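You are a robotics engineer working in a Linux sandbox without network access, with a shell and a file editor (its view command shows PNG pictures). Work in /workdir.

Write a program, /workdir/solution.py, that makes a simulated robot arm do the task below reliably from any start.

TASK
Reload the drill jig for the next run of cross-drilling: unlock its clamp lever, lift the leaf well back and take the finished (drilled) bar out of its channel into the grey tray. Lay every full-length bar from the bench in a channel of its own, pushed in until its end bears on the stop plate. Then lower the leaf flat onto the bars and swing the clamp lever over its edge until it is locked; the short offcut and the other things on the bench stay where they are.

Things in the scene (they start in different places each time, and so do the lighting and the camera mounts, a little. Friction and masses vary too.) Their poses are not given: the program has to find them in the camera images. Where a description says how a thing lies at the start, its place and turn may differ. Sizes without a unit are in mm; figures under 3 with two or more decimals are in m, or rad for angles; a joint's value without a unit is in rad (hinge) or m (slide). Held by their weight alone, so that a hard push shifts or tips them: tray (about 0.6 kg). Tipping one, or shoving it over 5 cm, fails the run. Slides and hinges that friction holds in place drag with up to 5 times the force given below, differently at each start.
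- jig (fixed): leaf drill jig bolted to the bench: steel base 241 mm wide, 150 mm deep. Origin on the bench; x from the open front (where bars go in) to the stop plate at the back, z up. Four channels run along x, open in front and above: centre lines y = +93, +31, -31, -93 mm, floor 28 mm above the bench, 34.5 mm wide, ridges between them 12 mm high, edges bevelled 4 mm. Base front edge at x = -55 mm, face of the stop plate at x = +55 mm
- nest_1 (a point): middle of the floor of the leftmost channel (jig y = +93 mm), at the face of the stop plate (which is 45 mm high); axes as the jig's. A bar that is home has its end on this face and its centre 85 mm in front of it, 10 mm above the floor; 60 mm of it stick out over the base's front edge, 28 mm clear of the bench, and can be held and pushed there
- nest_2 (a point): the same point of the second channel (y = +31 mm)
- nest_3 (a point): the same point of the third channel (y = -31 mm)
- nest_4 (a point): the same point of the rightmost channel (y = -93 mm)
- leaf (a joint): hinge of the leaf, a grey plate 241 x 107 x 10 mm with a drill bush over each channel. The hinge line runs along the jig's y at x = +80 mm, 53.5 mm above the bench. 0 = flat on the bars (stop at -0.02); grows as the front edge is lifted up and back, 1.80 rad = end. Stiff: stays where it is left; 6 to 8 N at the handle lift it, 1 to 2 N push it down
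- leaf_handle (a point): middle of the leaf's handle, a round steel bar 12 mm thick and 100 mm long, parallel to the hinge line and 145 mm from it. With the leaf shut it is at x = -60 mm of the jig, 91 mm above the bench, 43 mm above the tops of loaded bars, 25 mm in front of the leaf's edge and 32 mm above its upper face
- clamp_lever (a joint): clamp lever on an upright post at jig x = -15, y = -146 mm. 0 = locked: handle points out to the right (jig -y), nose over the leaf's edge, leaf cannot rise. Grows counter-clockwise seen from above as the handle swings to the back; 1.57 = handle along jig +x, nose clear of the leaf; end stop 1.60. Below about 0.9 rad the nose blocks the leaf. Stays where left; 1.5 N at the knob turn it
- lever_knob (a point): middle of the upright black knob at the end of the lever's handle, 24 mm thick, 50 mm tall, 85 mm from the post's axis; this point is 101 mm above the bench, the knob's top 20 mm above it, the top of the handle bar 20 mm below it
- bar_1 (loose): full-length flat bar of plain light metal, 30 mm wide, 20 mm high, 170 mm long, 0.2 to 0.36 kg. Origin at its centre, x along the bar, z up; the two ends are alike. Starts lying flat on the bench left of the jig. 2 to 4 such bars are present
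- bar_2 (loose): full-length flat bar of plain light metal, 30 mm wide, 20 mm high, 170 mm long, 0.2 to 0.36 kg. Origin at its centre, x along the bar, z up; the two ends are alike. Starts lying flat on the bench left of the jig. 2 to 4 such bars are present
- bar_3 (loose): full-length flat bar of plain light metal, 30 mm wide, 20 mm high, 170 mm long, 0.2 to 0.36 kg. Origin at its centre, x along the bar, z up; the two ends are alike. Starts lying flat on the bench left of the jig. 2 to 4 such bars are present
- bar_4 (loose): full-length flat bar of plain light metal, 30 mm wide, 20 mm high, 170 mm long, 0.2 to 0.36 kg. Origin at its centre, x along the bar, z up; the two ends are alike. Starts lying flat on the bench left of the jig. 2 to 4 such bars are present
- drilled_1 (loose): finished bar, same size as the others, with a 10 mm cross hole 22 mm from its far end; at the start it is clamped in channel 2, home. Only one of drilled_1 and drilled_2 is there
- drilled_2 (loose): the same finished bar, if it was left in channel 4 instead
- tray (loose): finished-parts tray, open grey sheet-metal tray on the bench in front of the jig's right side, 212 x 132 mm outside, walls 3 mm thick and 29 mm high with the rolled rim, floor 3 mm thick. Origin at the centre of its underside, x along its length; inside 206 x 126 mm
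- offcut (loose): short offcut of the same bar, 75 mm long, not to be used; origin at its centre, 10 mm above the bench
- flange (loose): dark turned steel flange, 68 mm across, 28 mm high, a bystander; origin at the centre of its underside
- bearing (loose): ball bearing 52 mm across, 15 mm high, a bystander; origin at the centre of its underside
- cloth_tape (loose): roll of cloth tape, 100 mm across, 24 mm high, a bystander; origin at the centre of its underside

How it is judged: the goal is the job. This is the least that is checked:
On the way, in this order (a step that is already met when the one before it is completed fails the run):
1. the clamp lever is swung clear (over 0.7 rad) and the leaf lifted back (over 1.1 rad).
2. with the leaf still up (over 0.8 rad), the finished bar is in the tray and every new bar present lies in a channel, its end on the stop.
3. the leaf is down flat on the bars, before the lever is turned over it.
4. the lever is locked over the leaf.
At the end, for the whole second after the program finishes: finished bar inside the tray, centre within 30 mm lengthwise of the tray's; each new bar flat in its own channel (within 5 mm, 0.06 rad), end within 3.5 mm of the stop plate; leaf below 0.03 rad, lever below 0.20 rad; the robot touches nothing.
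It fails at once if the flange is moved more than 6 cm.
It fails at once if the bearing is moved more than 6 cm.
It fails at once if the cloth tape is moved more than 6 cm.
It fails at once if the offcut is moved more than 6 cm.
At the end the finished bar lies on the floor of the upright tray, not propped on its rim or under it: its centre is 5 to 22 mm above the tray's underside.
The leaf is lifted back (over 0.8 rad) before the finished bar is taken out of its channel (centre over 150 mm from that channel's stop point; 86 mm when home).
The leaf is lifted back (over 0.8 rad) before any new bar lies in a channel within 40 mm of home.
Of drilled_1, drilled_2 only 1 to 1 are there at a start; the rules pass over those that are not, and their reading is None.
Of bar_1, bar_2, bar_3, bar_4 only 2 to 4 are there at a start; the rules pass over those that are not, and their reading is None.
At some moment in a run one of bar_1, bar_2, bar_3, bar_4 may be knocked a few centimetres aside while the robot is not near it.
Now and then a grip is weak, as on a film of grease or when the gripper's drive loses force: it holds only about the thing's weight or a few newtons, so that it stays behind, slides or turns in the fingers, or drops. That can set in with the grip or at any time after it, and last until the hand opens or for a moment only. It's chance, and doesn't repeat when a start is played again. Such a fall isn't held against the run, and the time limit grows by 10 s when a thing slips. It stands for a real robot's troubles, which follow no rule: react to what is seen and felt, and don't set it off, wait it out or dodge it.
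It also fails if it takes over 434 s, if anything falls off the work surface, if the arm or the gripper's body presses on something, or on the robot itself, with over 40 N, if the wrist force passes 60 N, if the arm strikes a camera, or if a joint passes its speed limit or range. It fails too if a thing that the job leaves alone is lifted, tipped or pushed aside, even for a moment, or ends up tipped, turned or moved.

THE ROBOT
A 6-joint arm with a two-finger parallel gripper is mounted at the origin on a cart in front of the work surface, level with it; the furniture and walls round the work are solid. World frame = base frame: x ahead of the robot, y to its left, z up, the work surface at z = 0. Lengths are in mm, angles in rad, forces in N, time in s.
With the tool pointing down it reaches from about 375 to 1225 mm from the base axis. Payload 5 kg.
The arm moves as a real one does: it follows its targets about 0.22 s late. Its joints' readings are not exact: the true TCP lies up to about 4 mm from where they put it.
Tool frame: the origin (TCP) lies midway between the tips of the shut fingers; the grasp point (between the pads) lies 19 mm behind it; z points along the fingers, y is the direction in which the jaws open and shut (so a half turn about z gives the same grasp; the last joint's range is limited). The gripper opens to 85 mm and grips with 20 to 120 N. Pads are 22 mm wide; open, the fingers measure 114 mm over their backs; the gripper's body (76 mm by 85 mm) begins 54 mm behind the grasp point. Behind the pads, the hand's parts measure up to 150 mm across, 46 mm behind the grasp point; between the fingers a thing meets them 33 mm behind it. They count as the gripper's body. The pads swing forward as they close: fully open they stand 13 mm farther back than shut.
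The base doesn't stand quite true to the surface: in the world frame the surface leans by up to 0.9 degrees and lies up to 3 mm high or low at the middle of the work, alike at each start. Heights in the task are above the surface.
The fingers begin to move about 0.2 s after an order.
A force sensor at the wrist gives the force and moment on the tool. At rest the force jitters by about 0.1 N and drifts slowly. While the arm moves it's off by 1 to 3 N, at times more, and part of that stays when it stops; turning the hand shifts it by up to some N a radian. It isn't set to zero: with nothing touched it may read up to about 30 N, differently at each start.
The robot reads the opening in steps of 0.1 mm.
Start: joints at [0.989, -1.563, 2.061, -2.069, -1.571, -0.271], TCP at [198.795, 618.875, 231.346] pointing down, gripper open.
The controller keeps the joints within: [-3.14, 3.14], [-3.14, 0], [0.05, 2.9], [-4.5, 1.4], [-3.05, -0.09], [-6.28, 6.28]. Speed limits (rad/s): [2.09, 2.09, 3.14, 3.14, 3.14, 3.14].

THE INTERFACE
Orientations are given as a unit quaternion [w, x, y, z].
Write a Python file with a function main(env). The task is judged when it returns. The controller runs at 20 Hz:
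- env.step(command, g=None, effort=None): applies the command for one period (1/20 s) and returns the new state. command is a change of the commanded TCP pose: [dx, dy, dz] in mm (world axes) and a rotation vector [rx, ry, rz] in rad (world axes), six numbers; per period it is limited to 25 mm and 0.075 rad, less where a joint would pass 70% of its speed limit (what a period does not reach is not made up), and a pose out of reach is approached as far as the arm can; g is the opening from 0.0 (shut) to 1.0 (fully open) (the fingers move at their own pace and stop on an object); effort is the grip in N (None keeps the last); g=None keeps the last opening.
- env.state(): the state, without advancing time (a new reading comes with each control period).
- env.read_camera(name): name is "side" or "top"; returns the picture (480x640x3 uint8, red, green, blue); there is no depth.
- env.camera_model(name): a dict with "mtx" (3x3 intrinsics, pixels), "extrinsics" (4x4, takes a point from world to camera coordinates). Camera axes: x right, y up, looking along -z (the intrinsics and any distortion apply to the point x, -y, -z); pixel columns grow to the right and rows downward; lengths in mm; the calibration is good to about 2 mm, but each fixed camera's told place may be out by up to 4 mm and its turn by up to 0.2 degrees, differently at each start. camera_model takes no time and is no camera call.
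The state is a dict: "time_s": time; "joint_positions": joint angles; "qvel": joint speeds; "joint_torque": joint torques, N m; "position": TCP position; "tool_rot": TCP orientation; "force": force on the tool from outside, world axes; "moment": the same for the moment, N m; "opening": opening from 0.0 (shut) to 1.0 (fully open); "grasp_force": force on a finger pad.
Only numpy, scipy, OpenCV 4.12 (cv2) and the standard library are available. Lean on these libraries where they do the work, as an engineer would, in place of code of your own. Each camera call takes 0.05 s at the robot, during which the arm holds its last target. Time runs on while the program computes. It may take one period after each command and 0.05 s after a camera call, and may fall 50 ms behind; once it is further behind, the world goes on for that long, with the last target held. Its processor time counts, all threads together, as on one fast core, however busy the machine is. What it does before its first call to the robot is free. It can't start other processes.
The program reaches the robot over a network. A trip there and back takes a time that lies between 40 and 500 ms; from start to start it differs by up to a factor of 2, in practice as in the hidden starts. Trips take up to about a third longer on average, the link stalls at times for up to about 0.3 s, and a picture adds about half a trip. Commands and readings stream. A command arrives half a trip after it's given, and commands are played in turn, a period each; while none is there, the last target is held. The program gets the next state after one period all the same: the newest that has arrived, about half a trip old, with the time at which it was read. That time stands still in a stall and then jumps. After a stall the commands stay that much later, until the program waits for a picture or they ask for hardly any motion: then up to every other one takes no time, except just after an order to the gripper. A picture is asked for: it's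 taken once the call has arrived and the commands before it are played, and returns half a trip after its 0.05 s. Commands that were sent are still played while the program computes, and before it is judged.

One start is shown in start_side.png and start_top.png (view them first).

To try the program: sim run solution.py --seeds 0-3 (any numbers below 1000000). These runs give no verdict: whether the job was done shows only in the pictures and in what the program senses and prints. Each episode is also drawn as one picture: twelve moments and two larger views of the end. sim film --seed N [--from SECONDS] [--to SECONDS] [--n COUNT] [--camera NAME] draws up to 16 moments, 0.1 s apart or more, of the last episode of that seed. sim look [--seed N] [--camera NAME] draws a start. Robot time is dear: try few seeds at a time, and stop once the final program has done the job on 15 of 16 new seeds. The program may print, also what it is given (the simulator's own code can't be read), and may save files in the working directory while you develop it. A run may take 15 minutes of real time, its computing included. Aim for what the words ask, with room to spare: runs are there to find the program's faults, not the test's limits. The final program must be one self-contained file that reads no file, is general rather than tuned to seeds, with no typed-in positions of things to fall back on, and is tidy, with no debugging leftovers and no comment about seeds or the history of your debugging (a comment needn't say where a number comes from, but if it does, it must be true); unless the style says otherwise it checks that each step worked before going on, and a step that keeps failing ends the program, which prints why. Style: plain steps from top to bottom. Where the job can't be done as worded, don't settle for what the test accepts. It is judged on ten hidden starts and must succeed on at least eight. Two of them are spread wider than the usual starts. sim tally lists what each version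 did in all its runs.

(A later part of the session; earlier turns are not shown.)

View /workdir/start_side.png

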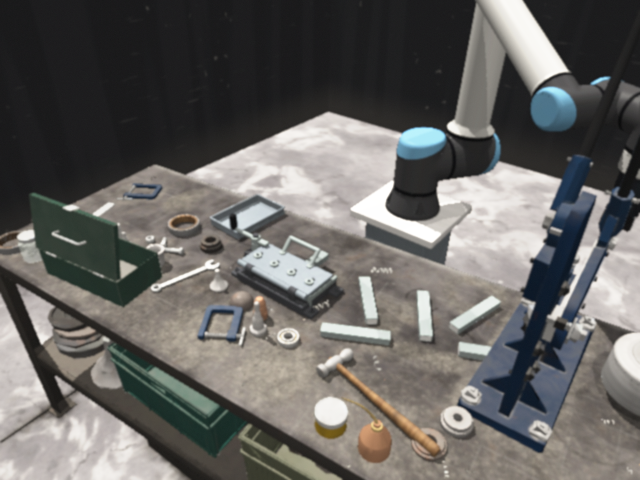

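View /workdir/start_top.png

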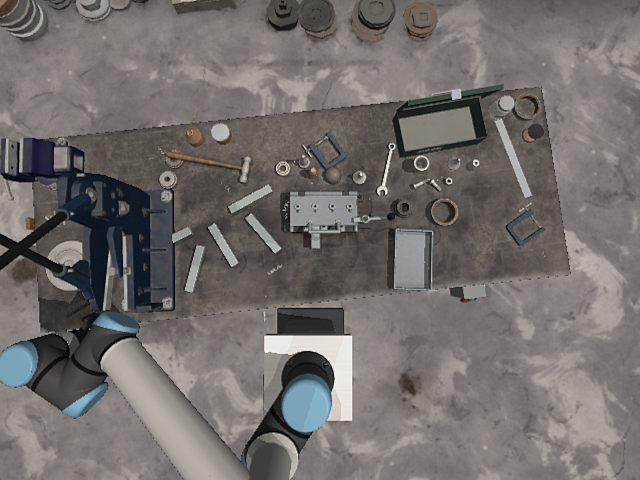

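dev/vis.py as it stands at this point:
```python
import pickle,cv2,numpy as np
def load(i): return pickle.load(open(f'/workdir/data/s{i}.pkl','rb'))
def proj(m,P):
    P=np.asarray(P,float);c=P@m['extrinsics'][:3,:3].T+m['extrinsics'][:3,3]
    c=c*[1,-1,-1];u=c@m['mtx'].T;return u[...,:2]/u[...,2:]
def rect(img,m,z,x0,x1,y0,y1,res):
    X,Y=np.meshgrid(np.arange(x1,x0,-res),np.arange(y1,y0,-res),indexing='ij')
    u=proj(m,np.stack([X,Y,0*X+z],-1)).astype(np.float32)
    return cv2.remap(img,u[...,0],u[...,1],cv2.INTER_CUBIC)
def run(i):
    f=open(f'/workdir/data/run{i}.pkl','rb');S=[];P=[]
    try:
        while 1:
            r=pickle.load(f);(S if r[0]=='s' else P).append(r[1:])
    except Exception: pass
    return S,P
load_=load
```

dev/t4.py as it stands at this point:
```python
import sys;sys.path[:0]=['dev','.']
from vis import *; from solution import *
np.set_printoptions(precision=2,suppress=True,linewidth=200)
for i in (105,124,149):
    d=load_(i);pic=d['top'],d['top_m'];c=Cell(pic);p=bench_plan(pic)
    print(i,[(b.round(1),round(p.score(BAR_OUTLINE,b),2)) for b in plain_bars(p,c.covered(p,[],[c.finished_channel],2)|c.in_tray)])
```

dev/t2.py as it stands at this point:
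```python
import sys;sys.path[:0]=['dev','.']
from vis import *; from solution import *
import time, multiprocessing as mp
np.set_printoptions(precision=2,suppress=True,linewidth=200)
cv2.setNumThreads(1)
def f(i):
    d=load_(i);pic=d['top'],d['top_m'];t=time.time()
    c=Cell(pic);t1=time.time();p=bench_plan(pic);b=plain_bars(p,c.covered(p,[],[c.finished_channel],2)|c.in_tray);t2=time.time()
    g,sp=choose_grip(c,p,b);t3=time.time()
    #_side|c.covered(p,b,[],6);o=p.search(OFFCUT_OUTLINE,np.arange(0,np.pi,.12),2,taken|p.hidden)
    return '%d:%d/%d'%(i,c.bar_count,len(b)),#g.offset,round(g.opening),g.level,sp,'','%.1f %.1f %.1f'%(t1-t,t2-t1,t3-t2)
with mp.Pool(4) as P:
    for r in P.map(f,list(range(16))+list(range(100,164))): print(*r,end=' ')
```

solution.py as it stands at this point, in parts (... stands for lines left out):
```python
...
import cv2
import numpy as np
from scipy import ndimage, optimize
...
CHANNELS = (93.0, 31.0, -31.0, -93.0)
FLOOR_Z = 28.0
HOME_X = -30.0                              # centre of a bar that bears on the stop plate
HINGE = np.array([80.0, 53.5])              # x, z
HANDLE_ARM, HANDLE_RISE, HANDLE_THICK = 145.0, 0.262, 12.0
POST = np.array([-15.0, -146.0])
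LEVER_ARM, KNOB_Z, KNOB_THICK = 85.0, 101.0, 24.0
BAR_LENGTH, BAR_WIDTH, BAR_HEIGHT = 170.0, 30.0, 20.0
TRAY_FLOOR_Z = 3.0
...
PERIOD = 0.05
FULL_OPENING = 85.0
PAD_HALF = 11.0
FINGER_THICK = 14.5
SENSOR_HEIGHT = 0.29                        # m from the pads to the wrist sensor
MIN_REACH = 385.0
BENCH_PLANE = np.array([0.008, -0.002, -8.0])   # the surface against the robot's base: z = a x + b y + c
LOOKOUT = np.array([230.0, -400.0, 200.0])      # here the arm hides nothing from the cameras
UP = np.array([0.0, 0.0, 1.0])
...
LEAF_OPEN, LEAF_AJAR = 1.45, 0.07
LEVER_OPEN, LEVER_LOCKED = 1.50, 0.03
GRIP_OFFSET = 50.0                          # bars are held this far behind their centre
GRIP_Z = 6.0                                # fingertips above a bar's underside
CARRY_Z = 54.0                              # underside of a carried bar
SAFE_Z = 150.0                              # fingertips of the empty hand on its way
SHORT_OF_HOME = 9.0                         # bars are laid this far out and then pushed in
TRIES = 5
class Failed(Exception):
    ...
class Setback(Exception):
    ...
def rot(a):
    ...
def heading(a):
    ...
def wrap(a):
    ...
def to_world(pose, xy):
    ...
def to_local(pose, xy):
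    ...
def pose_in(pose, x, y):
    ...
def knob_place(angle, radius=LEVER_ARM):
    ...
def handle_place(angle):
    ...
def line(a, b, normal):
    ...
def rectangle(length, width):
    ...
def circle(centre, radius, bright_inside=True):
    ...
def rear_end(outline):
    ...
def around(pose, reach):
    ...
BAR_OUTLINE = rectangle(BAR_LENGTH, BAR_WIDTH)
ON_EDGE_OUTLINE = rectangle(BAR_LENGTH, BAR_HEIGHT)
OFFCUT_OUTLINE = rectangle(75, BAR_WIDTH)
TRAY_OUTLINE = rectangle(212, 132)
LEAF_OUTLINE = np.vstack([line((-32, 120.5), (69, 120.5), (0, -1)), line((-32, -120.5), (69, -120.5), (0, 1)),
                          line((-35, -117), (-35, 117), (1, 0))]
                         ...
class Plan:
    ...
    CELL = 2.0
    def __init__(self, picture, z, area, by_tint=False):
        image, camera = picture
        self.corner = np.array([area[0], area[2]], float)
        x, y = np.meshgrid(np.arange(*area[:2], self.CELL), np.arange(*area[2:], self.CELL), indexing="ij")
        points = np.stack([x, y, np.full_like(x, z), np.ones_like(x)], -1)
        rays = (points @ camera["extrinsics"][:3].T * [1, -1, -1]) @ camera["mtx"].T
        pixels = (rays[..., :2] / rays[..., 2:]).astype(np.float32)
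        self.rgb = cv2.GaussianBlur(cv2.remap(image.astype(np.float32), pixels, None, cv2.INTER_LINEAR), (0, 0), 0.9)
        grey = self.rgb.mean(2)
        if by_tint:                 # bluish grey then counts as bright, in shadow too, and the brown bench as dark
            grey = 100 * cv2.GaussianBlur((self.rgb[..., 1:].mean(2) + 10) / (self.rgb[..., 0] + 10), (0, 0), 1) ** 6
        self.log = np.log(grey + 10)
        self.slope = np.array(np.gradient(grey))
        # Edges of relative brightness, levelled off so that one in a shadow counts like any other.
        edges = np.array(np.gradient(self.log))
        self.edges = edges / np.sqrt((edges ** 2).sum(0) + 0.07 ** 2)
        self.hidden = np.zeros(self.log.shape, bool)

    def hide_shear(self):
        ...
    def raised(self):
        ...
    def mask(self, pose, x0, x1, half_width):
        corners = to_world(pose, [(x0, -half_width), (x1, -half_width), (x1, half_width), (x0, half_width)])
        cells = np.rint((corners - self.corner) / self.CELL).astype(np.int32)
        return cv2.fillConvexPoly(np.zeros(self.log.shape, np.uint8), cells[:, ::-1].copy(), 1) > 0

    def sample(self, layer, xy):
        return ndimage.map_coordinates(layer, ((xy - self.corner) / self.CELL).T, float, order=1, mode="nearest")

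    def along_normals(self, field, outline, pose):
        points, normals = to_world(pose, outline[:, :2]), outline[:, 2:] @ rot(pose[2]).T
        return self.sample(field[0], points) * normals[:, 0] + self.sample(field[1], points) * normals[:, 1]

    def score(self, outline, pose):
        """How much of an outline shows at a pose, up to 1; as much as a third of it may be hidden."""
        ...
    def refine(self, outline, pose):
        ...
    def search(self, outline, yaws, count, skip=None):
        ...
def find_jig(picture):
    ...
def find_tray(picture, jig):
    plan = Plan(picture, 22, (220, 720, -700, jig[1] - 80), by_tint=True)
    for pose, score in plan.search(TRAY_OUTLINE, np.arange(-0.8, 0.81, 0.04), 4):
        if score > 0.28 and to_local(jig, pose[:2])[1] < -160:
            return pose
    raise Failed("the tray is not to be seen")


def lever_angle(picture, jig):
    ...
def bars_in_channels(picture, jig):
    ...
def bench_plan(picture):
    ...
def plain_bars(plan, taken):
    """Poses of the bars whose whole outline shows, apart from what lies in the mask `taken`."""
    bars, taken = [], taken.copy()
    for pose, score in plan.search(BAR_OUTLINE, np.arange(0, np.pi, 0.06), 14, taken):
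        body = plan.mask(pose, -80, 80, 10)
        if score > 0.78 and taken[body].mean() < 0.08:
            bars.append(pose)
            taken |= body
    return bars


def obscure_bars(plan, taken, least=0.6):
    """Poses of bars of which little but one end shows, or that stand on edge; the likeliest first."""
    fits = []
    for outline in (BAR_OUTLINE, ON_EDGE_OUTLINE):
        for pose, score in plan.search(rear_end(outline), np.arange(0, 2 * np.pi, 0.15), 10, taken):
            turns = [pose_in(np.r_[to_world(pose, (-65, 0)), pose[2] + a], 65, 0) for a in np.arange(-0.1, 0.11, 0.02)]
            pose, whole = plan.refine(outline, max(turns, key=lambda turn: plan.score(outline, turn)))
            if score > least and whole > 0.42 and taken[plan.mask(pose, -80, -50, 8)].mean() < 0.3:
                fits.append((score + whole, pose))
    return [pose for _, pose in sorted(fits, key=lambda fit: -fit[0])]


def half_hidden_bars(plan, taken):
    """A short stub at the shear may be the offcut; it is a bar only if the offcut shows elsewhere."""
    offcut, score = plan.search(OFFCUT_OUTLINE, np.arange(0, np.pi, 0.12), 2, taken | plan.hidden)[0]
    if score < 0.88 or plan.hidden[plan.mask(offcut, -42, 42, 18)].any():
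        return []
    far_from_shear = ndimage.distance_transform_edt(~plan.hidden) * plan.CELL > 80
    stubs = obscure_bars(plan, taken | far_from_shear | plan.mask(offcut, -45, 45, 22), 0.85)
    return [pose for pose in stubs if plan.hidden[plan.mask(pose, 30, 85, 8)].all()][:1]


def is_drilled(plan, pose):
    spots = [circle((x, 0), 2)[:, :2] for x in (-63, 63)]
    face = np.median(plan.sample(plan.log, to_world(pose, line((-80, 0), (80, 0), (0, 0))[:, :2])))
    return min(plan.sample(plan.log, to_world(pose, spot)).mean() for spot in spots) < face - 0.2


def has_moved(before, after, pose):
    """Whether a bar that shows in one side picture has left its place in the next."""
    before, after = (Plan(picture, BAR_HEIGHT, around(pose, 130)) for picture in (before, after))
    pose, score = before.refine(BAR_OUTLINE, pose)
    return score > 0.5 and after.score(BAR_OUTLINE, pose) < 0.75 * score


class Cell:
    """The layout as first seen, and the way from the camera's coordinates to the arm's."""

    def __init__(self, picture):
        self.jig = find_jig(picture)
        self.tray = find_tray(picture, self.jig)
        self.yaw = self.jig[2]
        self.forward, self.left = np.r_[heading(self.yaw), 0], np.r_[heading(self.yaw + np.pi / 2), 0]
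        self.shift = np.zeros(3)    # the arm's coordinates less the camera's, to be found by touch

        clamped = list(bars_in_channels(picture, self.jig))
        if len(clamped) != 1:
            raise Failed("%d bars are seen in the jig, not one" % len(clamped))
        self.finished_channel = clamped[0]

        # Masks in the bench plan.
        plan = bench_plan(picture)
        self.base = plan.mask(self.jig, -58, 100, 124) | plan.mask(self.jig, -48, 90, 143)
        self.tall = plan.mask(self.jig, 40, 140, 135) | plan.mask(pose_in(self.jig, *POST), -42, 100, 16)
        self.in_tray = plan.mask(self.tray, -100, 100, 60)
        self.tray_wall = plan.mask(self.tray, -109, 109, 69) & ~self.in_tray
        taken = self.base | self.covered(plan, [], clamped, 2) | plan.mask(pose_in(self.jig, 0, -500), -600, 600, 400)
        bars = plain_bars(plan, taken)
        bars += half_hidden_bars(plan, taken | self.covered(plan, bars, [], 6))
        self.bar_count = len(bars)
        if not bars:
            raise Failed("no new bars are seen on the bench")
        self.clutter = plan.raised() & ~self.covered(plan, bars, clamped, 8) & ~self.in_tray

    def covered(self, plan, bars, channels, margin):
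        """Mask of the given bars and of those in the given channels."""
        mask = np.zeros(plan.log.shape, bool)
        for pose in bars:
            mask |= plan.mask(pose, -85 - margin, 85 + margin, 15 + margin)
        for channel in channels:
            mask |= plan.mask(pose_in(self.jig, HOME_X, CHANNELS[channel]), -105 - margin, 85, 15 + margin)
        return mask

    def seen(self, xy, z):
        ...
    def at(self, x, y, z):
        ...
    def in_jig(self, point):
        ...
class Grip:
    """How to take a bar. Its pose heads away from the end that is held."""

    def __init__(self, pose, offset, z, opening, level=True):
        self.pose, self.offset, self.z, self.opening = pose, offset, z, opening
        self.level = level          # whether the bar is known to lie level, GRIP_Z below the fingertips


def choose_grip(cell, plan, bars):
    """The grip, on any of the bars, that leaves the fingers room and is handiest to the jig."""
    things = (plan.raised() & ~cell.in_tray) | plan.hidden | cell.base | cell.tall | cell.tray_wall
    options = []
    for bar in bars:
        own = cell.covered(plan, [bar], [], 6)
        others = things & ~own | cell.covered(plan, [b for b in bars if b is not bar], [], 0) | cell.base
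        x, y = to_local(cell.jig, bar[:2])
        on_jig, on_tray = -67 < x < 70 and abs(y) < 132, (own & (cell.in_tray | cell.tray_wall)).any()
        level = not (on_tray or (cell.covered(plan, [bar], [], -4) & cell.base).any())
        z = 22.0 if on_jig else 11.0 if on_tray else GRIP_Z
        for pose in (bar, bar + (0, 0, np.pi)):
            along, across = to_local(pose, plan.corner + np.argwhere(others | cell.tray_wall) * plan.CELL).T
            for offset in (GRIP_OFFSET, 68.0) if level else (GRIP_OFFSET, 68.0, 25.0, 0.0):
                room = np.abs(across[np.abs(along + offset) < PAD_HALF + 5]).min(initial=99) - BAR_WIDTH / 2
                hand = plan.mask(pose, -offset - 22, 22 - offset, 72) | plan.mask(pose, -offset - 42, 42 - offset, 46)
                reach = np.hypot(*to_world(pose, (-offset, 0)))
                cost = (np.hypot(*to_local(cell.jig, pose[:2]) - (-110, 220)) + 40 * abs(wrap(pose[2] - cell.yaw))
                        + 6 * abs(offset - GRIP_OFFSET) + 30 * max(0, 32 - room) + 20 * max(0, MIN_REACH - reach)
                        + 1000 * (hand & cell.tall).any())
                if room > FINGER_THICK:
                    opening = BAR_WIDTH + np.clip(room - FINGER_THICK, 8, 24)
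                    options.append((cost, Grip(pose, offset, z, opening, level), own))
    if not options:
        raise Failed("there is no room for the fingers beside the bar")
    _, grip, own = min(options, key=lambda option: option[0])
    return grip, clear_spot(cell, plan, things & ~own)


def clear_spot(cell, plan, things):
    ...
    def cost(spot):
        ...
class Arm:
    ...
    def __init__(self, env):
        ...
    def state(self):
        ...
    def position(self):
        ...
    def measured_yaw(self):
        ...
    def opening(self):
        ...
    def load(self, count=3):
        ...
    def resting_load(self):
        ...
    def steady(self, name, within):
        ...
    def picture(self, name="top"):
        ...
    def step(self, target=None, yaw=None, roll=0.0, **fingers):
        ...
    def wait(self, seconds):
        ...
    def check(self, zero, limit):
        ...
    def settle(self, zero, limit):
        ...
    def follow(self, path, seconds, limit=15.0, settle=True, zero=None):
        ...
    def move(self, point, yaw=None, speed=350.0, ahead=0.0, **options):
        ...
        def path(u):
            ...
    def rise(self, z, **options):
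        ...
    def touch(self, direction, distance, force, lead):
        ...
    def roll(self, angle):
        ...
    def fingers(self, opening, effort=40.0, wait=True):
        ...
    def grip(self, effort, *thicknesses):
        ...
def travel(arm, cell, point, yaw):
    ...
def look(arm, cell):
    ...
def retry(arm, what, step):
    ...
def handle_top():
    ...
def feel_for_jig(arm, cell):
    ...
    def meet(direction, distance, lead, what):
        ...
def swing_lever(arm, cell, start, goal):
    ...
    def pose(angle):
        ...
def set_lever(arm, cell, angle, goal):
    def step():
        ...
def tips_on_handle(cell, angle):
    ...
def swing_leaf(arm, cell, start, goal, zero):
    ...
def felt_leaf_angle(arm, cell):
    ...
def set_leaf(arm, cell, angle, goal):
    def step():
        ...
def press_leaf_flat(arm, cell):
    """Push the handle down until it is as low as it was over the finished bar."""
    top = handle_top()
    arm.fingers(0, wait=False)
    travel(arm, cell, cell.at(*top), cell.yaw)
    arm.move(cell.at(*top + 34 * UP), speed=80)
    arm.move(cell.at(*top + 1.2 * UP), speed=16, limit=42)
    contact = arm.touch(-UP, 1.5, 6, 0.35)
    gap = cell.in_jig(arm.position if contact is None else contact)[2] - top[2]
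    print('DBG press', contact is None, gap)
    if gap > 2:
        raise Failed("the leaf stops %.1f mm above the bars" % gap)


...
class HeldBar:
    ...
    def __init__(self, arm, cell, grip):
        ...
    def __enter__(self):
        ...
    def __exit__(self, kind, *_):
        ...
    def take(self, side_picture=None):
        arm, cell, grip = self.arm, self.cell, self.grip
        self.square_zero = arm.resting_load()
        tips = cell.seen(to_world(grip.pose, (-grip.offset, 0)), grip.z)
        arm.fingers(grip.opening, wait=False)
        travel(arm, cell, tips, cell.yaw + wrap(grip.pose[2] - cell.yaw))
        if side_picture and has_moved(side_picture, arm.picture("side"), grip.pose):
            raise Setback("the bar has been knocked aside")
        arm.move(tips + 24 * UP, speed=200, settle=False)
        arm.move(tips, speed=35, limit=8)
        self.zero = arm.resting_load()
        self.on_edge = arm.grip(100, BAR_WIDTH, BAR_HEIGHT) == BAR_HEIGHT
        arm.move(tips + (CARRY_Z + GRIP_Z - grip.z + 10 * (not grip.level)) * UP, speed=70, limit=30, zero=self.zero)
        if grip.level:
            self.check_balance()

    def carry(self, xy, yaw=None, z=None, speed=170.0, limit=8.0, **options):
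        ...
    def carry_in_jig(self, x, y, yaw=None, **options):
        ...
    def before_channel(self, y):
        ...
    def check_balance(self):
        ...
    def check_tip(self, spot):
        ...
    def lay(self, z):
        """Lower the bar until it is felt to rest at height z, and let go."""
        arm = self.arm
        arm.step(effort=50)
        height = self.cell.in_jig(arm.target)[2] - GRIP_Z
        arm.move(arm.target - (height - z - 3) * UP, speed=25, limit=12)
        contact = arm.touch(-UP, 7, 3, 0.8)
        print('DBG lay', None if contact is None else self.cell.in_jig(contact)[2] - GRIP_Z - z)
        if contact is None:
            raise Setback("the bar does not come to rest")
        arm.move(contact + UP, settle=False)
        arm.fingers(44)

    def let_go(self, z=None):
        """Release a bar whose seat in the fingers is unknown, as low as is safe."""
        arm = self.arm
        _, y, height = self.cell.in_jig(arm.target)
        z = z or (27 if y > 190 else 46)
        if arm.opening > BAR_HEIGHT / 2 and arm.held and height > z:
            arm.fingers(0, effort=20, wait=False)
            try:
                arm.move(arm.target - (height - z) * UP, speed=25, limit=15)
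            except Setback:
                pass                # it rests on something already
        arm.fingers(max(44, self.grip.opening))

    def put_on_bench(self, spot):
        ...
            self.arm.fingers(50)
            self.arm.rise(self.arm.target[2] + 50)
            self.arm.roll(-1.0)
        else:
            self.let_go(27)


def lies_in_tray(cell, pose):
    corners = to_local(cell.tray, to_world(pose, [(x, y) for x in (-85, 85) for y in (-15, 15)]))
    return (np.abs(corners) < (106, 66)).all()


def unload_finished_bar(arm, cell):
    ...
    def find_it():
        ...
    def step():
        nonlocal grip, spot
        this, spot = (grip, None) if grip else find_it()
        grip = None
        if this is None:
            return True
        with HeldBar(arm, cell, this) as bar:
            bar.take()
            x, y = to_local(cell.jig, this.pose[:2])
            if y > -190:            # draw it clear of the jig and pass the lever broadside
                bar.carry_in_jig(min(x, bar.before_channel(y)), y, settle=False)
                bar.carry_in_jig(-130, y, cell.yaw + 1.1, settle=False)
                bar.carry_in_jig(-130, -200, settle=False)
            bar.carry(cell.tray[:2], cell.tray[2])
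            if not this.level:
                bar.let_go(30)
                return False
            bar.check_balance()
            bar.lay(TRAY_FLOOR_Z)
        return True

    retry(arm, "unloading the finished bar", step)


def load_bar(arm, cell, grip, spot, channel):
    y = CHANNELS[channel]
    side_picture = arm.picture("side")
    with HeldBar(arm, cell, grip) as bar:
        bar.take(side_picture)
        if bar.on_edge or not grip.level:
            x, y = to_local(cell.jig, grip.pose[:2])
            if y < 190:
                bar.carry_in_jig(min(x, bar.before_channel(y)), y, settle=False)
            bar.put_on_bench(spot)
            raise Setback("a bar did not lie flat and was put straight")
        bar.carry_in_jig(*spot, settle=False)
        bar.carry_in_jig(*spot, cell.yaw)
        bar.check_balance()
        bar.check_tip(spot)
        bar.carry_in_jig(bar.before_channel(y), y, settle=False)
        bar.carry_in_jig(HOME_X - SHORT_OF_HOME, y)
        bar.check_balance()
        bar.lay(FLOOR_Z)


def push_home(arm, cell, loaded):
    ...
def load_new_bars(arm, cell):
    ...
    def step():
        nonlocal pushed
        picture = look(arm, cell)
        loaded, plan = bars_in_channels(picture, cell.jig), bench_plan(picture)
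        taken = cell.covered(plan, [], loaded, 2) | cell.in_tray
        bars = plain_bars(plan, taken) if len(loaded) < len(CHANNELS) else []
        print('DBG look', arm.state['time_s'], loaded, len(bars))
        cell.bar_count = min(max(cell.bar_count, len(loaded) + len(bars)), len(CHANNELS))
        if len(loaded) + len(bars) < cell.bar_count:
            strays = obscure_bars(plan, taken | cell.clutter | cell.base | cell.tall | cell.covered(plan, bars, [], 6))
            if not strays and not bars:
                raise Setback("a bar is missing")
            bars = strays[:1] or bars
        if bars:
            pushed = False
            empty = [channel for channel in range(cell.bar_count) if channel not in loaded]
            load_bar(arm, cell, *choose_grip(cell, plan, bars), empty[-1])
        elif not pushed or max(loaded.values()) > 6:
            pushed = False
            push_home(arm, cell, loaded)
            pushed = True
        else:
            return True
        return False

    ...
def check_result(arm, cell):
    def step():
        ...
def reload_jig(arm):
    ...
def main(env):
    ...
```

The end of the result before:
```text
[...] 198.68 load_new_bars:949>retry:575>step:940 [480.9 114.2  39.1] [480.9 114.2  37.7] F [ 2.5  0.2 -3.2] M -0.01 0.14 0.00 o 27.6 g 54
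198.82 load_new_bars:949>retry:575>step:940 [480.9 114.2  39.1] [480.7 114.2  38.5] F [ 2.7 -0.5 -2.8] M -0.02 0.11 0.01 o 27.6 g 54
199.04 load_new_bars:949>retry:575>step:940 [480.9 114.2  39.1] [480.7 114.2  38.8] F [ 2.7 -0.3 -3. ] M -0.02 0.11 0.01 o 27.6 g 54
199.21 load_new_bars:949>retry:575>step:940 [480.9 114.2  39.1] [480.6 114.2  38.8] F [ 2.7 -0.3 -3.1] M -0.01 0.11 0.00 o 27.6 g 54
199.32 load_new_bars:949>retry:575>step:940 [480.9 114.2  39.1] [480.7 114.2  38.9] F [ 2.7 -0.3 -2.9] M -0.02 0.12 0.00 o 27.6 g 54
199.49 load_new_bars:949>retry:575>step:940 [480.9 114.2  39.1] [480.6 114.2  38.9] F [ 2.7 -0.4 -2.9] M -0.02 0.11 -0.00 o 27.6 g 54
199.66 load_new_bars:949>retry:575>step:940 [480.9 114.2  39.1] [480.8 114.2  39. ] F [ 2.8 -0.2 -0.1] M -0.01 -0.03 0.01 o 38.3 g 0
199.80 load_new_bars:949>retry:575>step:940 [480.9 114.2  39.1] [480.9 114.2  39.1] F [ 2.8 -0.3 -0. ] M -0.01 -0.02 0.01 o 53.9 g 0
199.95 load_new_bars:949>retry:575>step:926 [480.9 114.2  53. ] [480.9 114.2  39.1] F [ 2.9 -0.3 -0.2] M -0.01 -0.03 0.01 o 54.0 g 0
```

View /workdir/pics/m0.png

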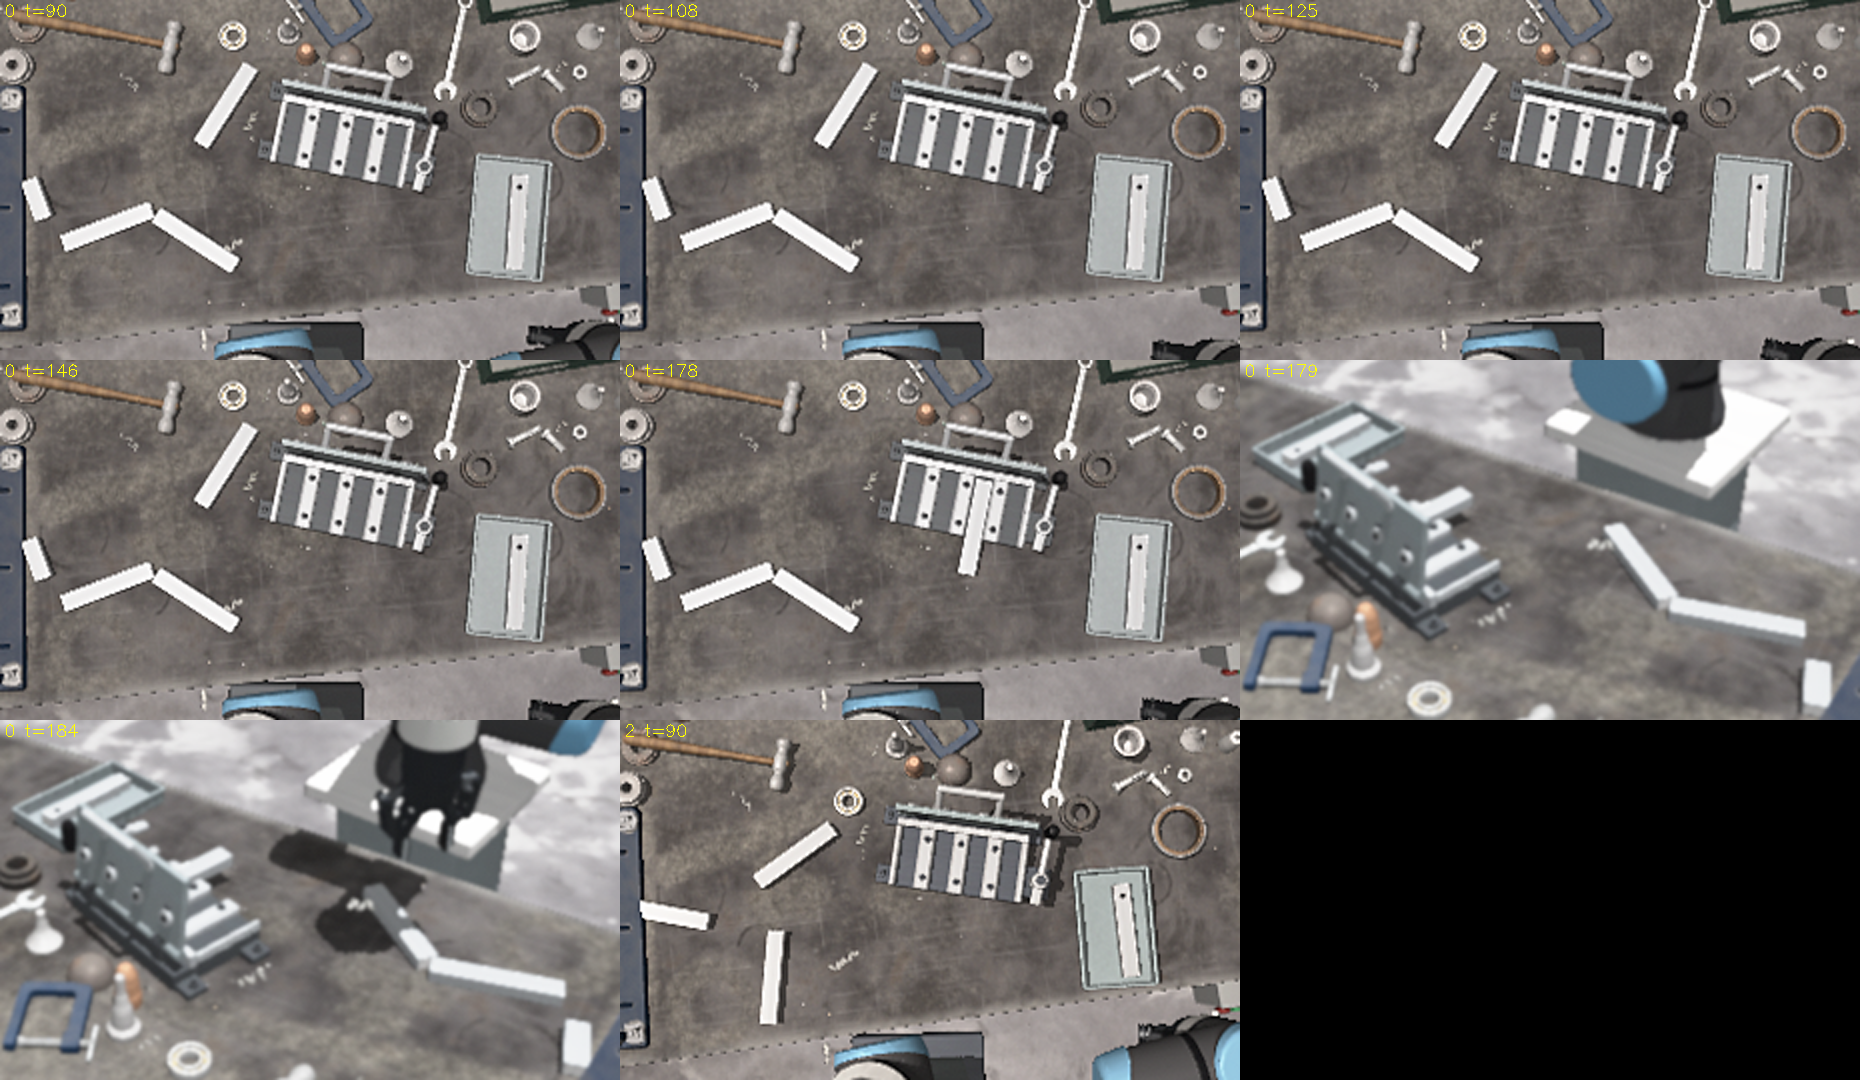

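```bash
cd /workdir; python3 - <<'E'
s=open('solution.py').read()
def rep(a,b,n=1):
    global s
    assert s.count(a)>=1,a
    s=s.replace(a,b)
rep("plan = Plan(picture, 22,","plan = Plan(picture, 29,")
rep('''        self.corner = np.array([area[0], area[2]], float)
        x, y = np.meshgrid(np.arange(*area[:2], self.CELL), np.arange(*area[2:], self.CELL), indexing="ij")
''','''        x, y = np.meshgrid(np.arange(*area[:2], self.CELL), np.arange(*area[2:], self.CELL), indexing="ij")
        self.xy, self.corner = np.dstack([x, y]), np.array([x[0, 0], y[0, 0]])
''')
rep("plan.corner + np.argwhere(others | cell.tray_wall) * plan.CELL","plan.xy[others | cell.tray_wall]")
rep("taken[plan.mask(pose, -80, -50, 8)].mean() < 0.3","plan.share(taken, pose, -80, -50) < 0.3")
rep('''        body = plan.mask(pose, -80, 80, 10)
        if score > 0.78 and taken[body].mean() < 0.08:
            bars.append(pose)
            taken |= body
''','''        if score > 0.78 and plan.share(taken, pose, -80, 80) < 0.08:
            bars.append(pose)
            taken |= plan.mask(pose, -80, 80, 10)
''')
rep("plan.hidden[plan.mask(pose, 30, 85, 8)].all()","plan.share(plan.hidden, pose, 30, 85) > 0.95")
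rep('''    def along_normals(''','''    def share(self, mask, pose, x0, x1):
        """How much of a stretch of a bar lies in a mask."""
        return self.sample(mask, to_world(pose, [(x, y) for x in np.arange(x0, x1, 3) for y in (-8, 0, 8)])).mean()

    def along_normals(''')
a=s.index('def is_drilled');b=s.index('class Cell')
s=s[:a]+'''def is_drilled(plan, pose):
    """Whether there is a dark spot, bright all round, where the finished bar has its hole."""
    def depth(spot):
        inner, outer = (plan.sample(plan.log, to_world(pose, circle(spot, r)[:, :2])) for r in (1.5, 9))
        return np.percentile(outer, 25) - inner.mean()

    return max(depth((end * x, y)) for end in (-1, 1) for x in (59, 63, 67) for y in (-2, 2)) > 0.15


def has_moved(before, after, pose):
    """Whether, from one side picture to the next, a bar has faded at its place and turned up nearby."""
    before, after = (Plan(picture, BAR_HEIGHT, around(pose, 170)) for picture in (before, after))
    pose, score = before.refine(BAR_OUTLINE, pose)
    return after.score(BAR_OUTLINE, pose) < 0.85 * score and any(
        score > 0.55 and before.score(BAR_OUTLINE, there) < 0.8 * score and np.hypot(*(there - pose)[:2]) > 8
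        for there, score in after.search(BAR_OUTLINE, pose[2] + np.arange(-0.6, 0.61, 0.06), 4))


'''+s[b:]
rep('''        taken = self.base | self.covered(plan, [], clamped, 2) | plan.mask(pose_in(self.jig, 0, -500), -600, 600, 400)
''','''        self.off_bench = np.linalg.norm(plan.xy, axis=2) < 300
        x, y = to_local(self.jig, plan.xy).transpose(2, 0, 1)
        self.unloading_side = (x < 70) & (y < 140)
        taken = self.base | self.off_bench | self.covered(plan, [], clamped, 2) | (y < -100)
''')
rep("| cell.in_tray\n        bars","| cell.in_tray | cell.off_bench\n        bars")
rep("~self.in_tray\n\n    def covered","~self.in_tray\n        self.knocked = False        # whether a bar has been seen to be knocked aside\n\n    def covered")
rep("self.clutter = plan.raised() & ~self.covered(plan, bars, clamped, 8) & ~self.in_tray","self.clutter = plan.raised() & ~self.covered(plan, bars, clamped, 8) & ~self.in_tray")
rep('''        if side_picture and has_moved(side_picture, arm.picture("side"), grip.pose):
''','''        if side_picture and has_moved(side_picture, arm.picture("side"), grip.pose):
            cell.knocked = True
''')
rep('''    side_picture = arm.picture("side")
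''','''    side_picture = None if cell.knocked else arm.picture("side")
''')
rep('''        self.zero = arm.resting_load()
        self.on_edge = arm.grip(100,''','''        self.zero = arm.resting_load()
        if abs(arm.yaw - cell.yaw) < 0.2:
            self.square_zero = self.zero
        self.on_edge = arm.grip(120,''')
rep("        arm.step(effort=50)\n","")
rep("            arm.fingers(0, effort=20, wait=False)\n","            arm.held = None\n")
rep("(27 if y > 190 else 46)","(27 if y > 190 else 48)")
rep("arm.touch(-UP, 1.5, 6, 0.35)","arm.touch(-UP, 2.6, 5, 0.35)").__class__
rep("top + 1.2 * UP","top + 0.8 * UP")
a=s.index('def lies_in_tray');b=s.index('def load_bar')
s=s[:a]+'''def find_finished_bar(arm, cell):
    """After a setback: the grip for the next try, or None if the bar lies in the tray."""
    picture = look(arm, cell)
    for channel, short in bars_in_channels(picture, cell.jig).items():
        return channel_grip(cell, channel, short)
    plan = bench_plan(picture)
    cell.place_tray(plan, find_tray(picture, cell.jig))
    taken = ~cell.unloading_side | cell.off_bench | cell.base | cell.tall
    found = [pose for pose, score in plan.search(BAR_OUTLINE, np.arange(0, np.pi, 0.06), 14, taken)
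             if score > 0.4 and plan.share(cell.base, pose, -80, 80) < 0.1 and is_drilled(plan, pose)]
    new_bars = [pose for pose in plain_bars(plan, cell.tall) if to_local(cell.jig, pose[:2])[1] > 100]
    found = found or obscure_bars(plan, taken | cell.clutter | cell.covered(plan, new_bars, [], 6))
    if not found:
        raise Setback("the finished bar is not to be seen")
    corners = to_local(cell.tray, to_world(found[0], [(x, y) for x in (-85, 85) for y in (-15, 15)]))
    return None if (np.abs(corners) < (100, 66)).all() else choose_grip(cell, plan, found[:1])[0]


def unload_finished_bar(arm, cell):
    known = [channel_grip(cell, cell.finished_channel, 0)]

    def step():
        grip = known.pop() if known else find_finished_bar(arm, cell)
        if grip is None:
            return True
        with HeldBar(arm, cell, grip) as bar:
            bar.take()
            x, y = to_local(cell.jig, grip.pose[:2])
            if y > -190:            # draw it clear of the jig and pass the lever broadside
                bar.carry_in_jig(min(x, bar.before_channel(y)), y, settle=False)
                bar.carry_in_jig(-130, y, cell.yaw + 1.1, settle=False)
                bar.carry_in_jig(-130, -200, settle=False)
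            bar.carry(cell.tray[:2], cell.tray[2])
            if not grip.level:
                bar.let_go(30)
                return find_finished_bar(arm, cell) is None or bar.complain("it is not yet flat in the tray")
            bar.check_balance()
            bar.lay(TRAY_FLOOR_Z)
        return True

    retry(arm, "unloading the finished bar", step)


'''+s[b:]
rep('''                bar.let_go(30)
                return find_finished_bar(arm, cell) is None or bar.complain("it is not yet flat in the tray")
''','''                bar.let_go(30)
                raise Setback("it was not held level, so it needs another look")
''')
rep('''        self.in_tray = plan.mask(self.tray, -100, 100, 60)
        self.tray_wall = plan.mask(self.tray, -109, 109, 69) & ~self.in_tray
''','''        self.place_tray(plan, find_tray(picture, self.jig))
''')
rep("        self.tray = find_tray(picture, self.jig)\n","")
rep('''    def covered(self''','''    def place_tray(self, plan, pose):
        self.tray = pose
        self.in_tray = plan.mask(pose, -100, 100, 60)
        self.tray_wall = plan.mask(pose, -109, 109, 69) & ~self.in_tray

    def covered(self''')
rep('''def choose_grip(''','''def channel_grip(cell, channel, short):
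    return Grip(pose_in(cell.jig, HOME_X - short, CHANNELS[channel]), GRIP_OFFSET, FLOOR_Z + GRIP_Z, 44)


def choose_grip(''')
open('solution.py','w').write(s)
E
cat > dev/t4.py <<'E'
import sys;sys.path[:0]=['dev','.']
from vis import *; import solution as so; from solution import *
np.set_printoptions(precision=2,suppress=True,linewidth=200)
for s in (0,1,2,3):
    S,P=run(s);c=Cell(P[0][1:3])
    p=[p for p in P if p[0]=='top'][1]
    so.look=lambda a,c:p[1:3]
    print(s,find_finished_bar(None,c))
    pl=bench_plan(p[1:3]);print([(b,round(sc,2),is_drilled(pl,b)) for b,sc in pl.search(BAR_OUTLINE,np.arange(0,np.pi,.06),14,~c.unloading_side|c.off_bench|c.base|c.tall)[:5]],c.tray)
S,P=run(0);sd=[p for p in P if p[0]=='side'];pl=bench_plan(P[-3][1:3])
for b in plain_bars(pl,c.off_bench): print(b,has_moved(sd[-2][1:3],sd[-1][1:3],b))
# a real knock: start picture against a later one
d=load_(0);pl=bench_plan((d['top'],d['top_m']))
for b in plain_bars(pl,c.off_bench): print('knock',b,has_moved((d['side'],d['side_m']),sd[0][1:3],b))
E
python3 dev/t4.py | sed 's/np.float64//g;s/array//g'; OMP_NUM_THREADS=1 python3 dev/t2.py
```

```text
0 None
[(([405.3 , 179.85,   1.01]), (0.94), np.False_), (([ 440.84, -399.1 ,    3.06]), (0.75), np.True_), (([277.  , -25.15,   1.57]), (0.59), np.False_), (([ 516.53, -133.66,    2.95]), (0.48), np.False_), (([ 429.99, -327.76,    3.04]), (0.47), np.False_)] [ 449.15 -376.89   -0.1 ]
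1 None
[(([427.81, 231.56,   1.64]), (0.94), np.False_), (([ 412.72, -266.94,    3.11]), (0.87), np.True_), (([ 429.  , -308.99,   -0.  ]), (0.49), np.False_), (([ 429.22, -216.34,    3.12]), (0.48), np.False_), (([ 402.97, -308.99,    0.  ]), (0.47), np.False_)] [ 415.8  -265.15   -0.01]
2 None
[(([ 432.15, -394.96,    0.07]), (0.84), np.True_), (([ 425.19, -431.09,    0.05]), (0.75), np.False_), (([ 425.14, -431.12,    0.05]), (0.75), np.False_), (([ 463.13, -429.52,    0.04]), (0.74), np.False_), (([ 463.12, -392.82,    0.07]), (0.68), np.False_)] [ 436.48 -369.26    0.04]
3 None
[(([ 451.58, -263.17,    0.13]), (0.71), np.True_), (([ 451.55, -263.19,    0.13]), (0.71), np.True_), (([ 480.83, -259.2 ,    0.13]), (0.59), np.False_), (([ 392.9 , -271.19,    0.14]), (0.48), np.False_), (([ 424.74, -214.21,    0.14]), (0.47), np.False_)] [ 457.74 -259.16    0.14]
[405.28 179.83   1.01] False
[429.5  338.93   1.94] False
[ 538.39 -106.97    2.95] False
knock [650.93 128.96   2.59] False
knock [405.48 180.13   1.  ] False
knock [495.74 331.45   1.94] True
0:3/3 1:4/4 2:3/3 3:3/3 4:2/2 5:2/2 6:4/4 7:4/4 8:3/3 9:3/3 10:3/3 11:4/4 12:2/2 13:2/2 14:4/4 15:3/3 100:2/2 101:3/3 102:2/2 103:2/2 104:2/2 105:3/4 106:3/3 107:3/3 108:2/2 109:2/2 110:2/2 111:2/2 112:3/3 113:3/3 114:2/2 115:4/4 116:4/4 117:2/2 118:3/3 119:2/2 120:3/3 121:2/2 122:2/2 123:4/4 124:2/3 125:4/4 126:4/4 127:4/4 128:2/2 129:3/3 130:3/3 131:2/2 132:2/2 133:4/4 134:4/4 135:2/2 136:3/3 137:2/2 138:3/3 139:4/4 140:3/3 141:2/2 142:2/2 143:4/4 144:4/4 145:4/4 146:4/4 147:4/4 148:4/4 149:2/3 150:4/4 151:2/2 152:2/2 153:4/4 154:3/3 155:4/4 156:4/4 157:3/3 158:3/3 159:3/3 160:4/4 161:3/3 162:2/2 163:2/2
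```

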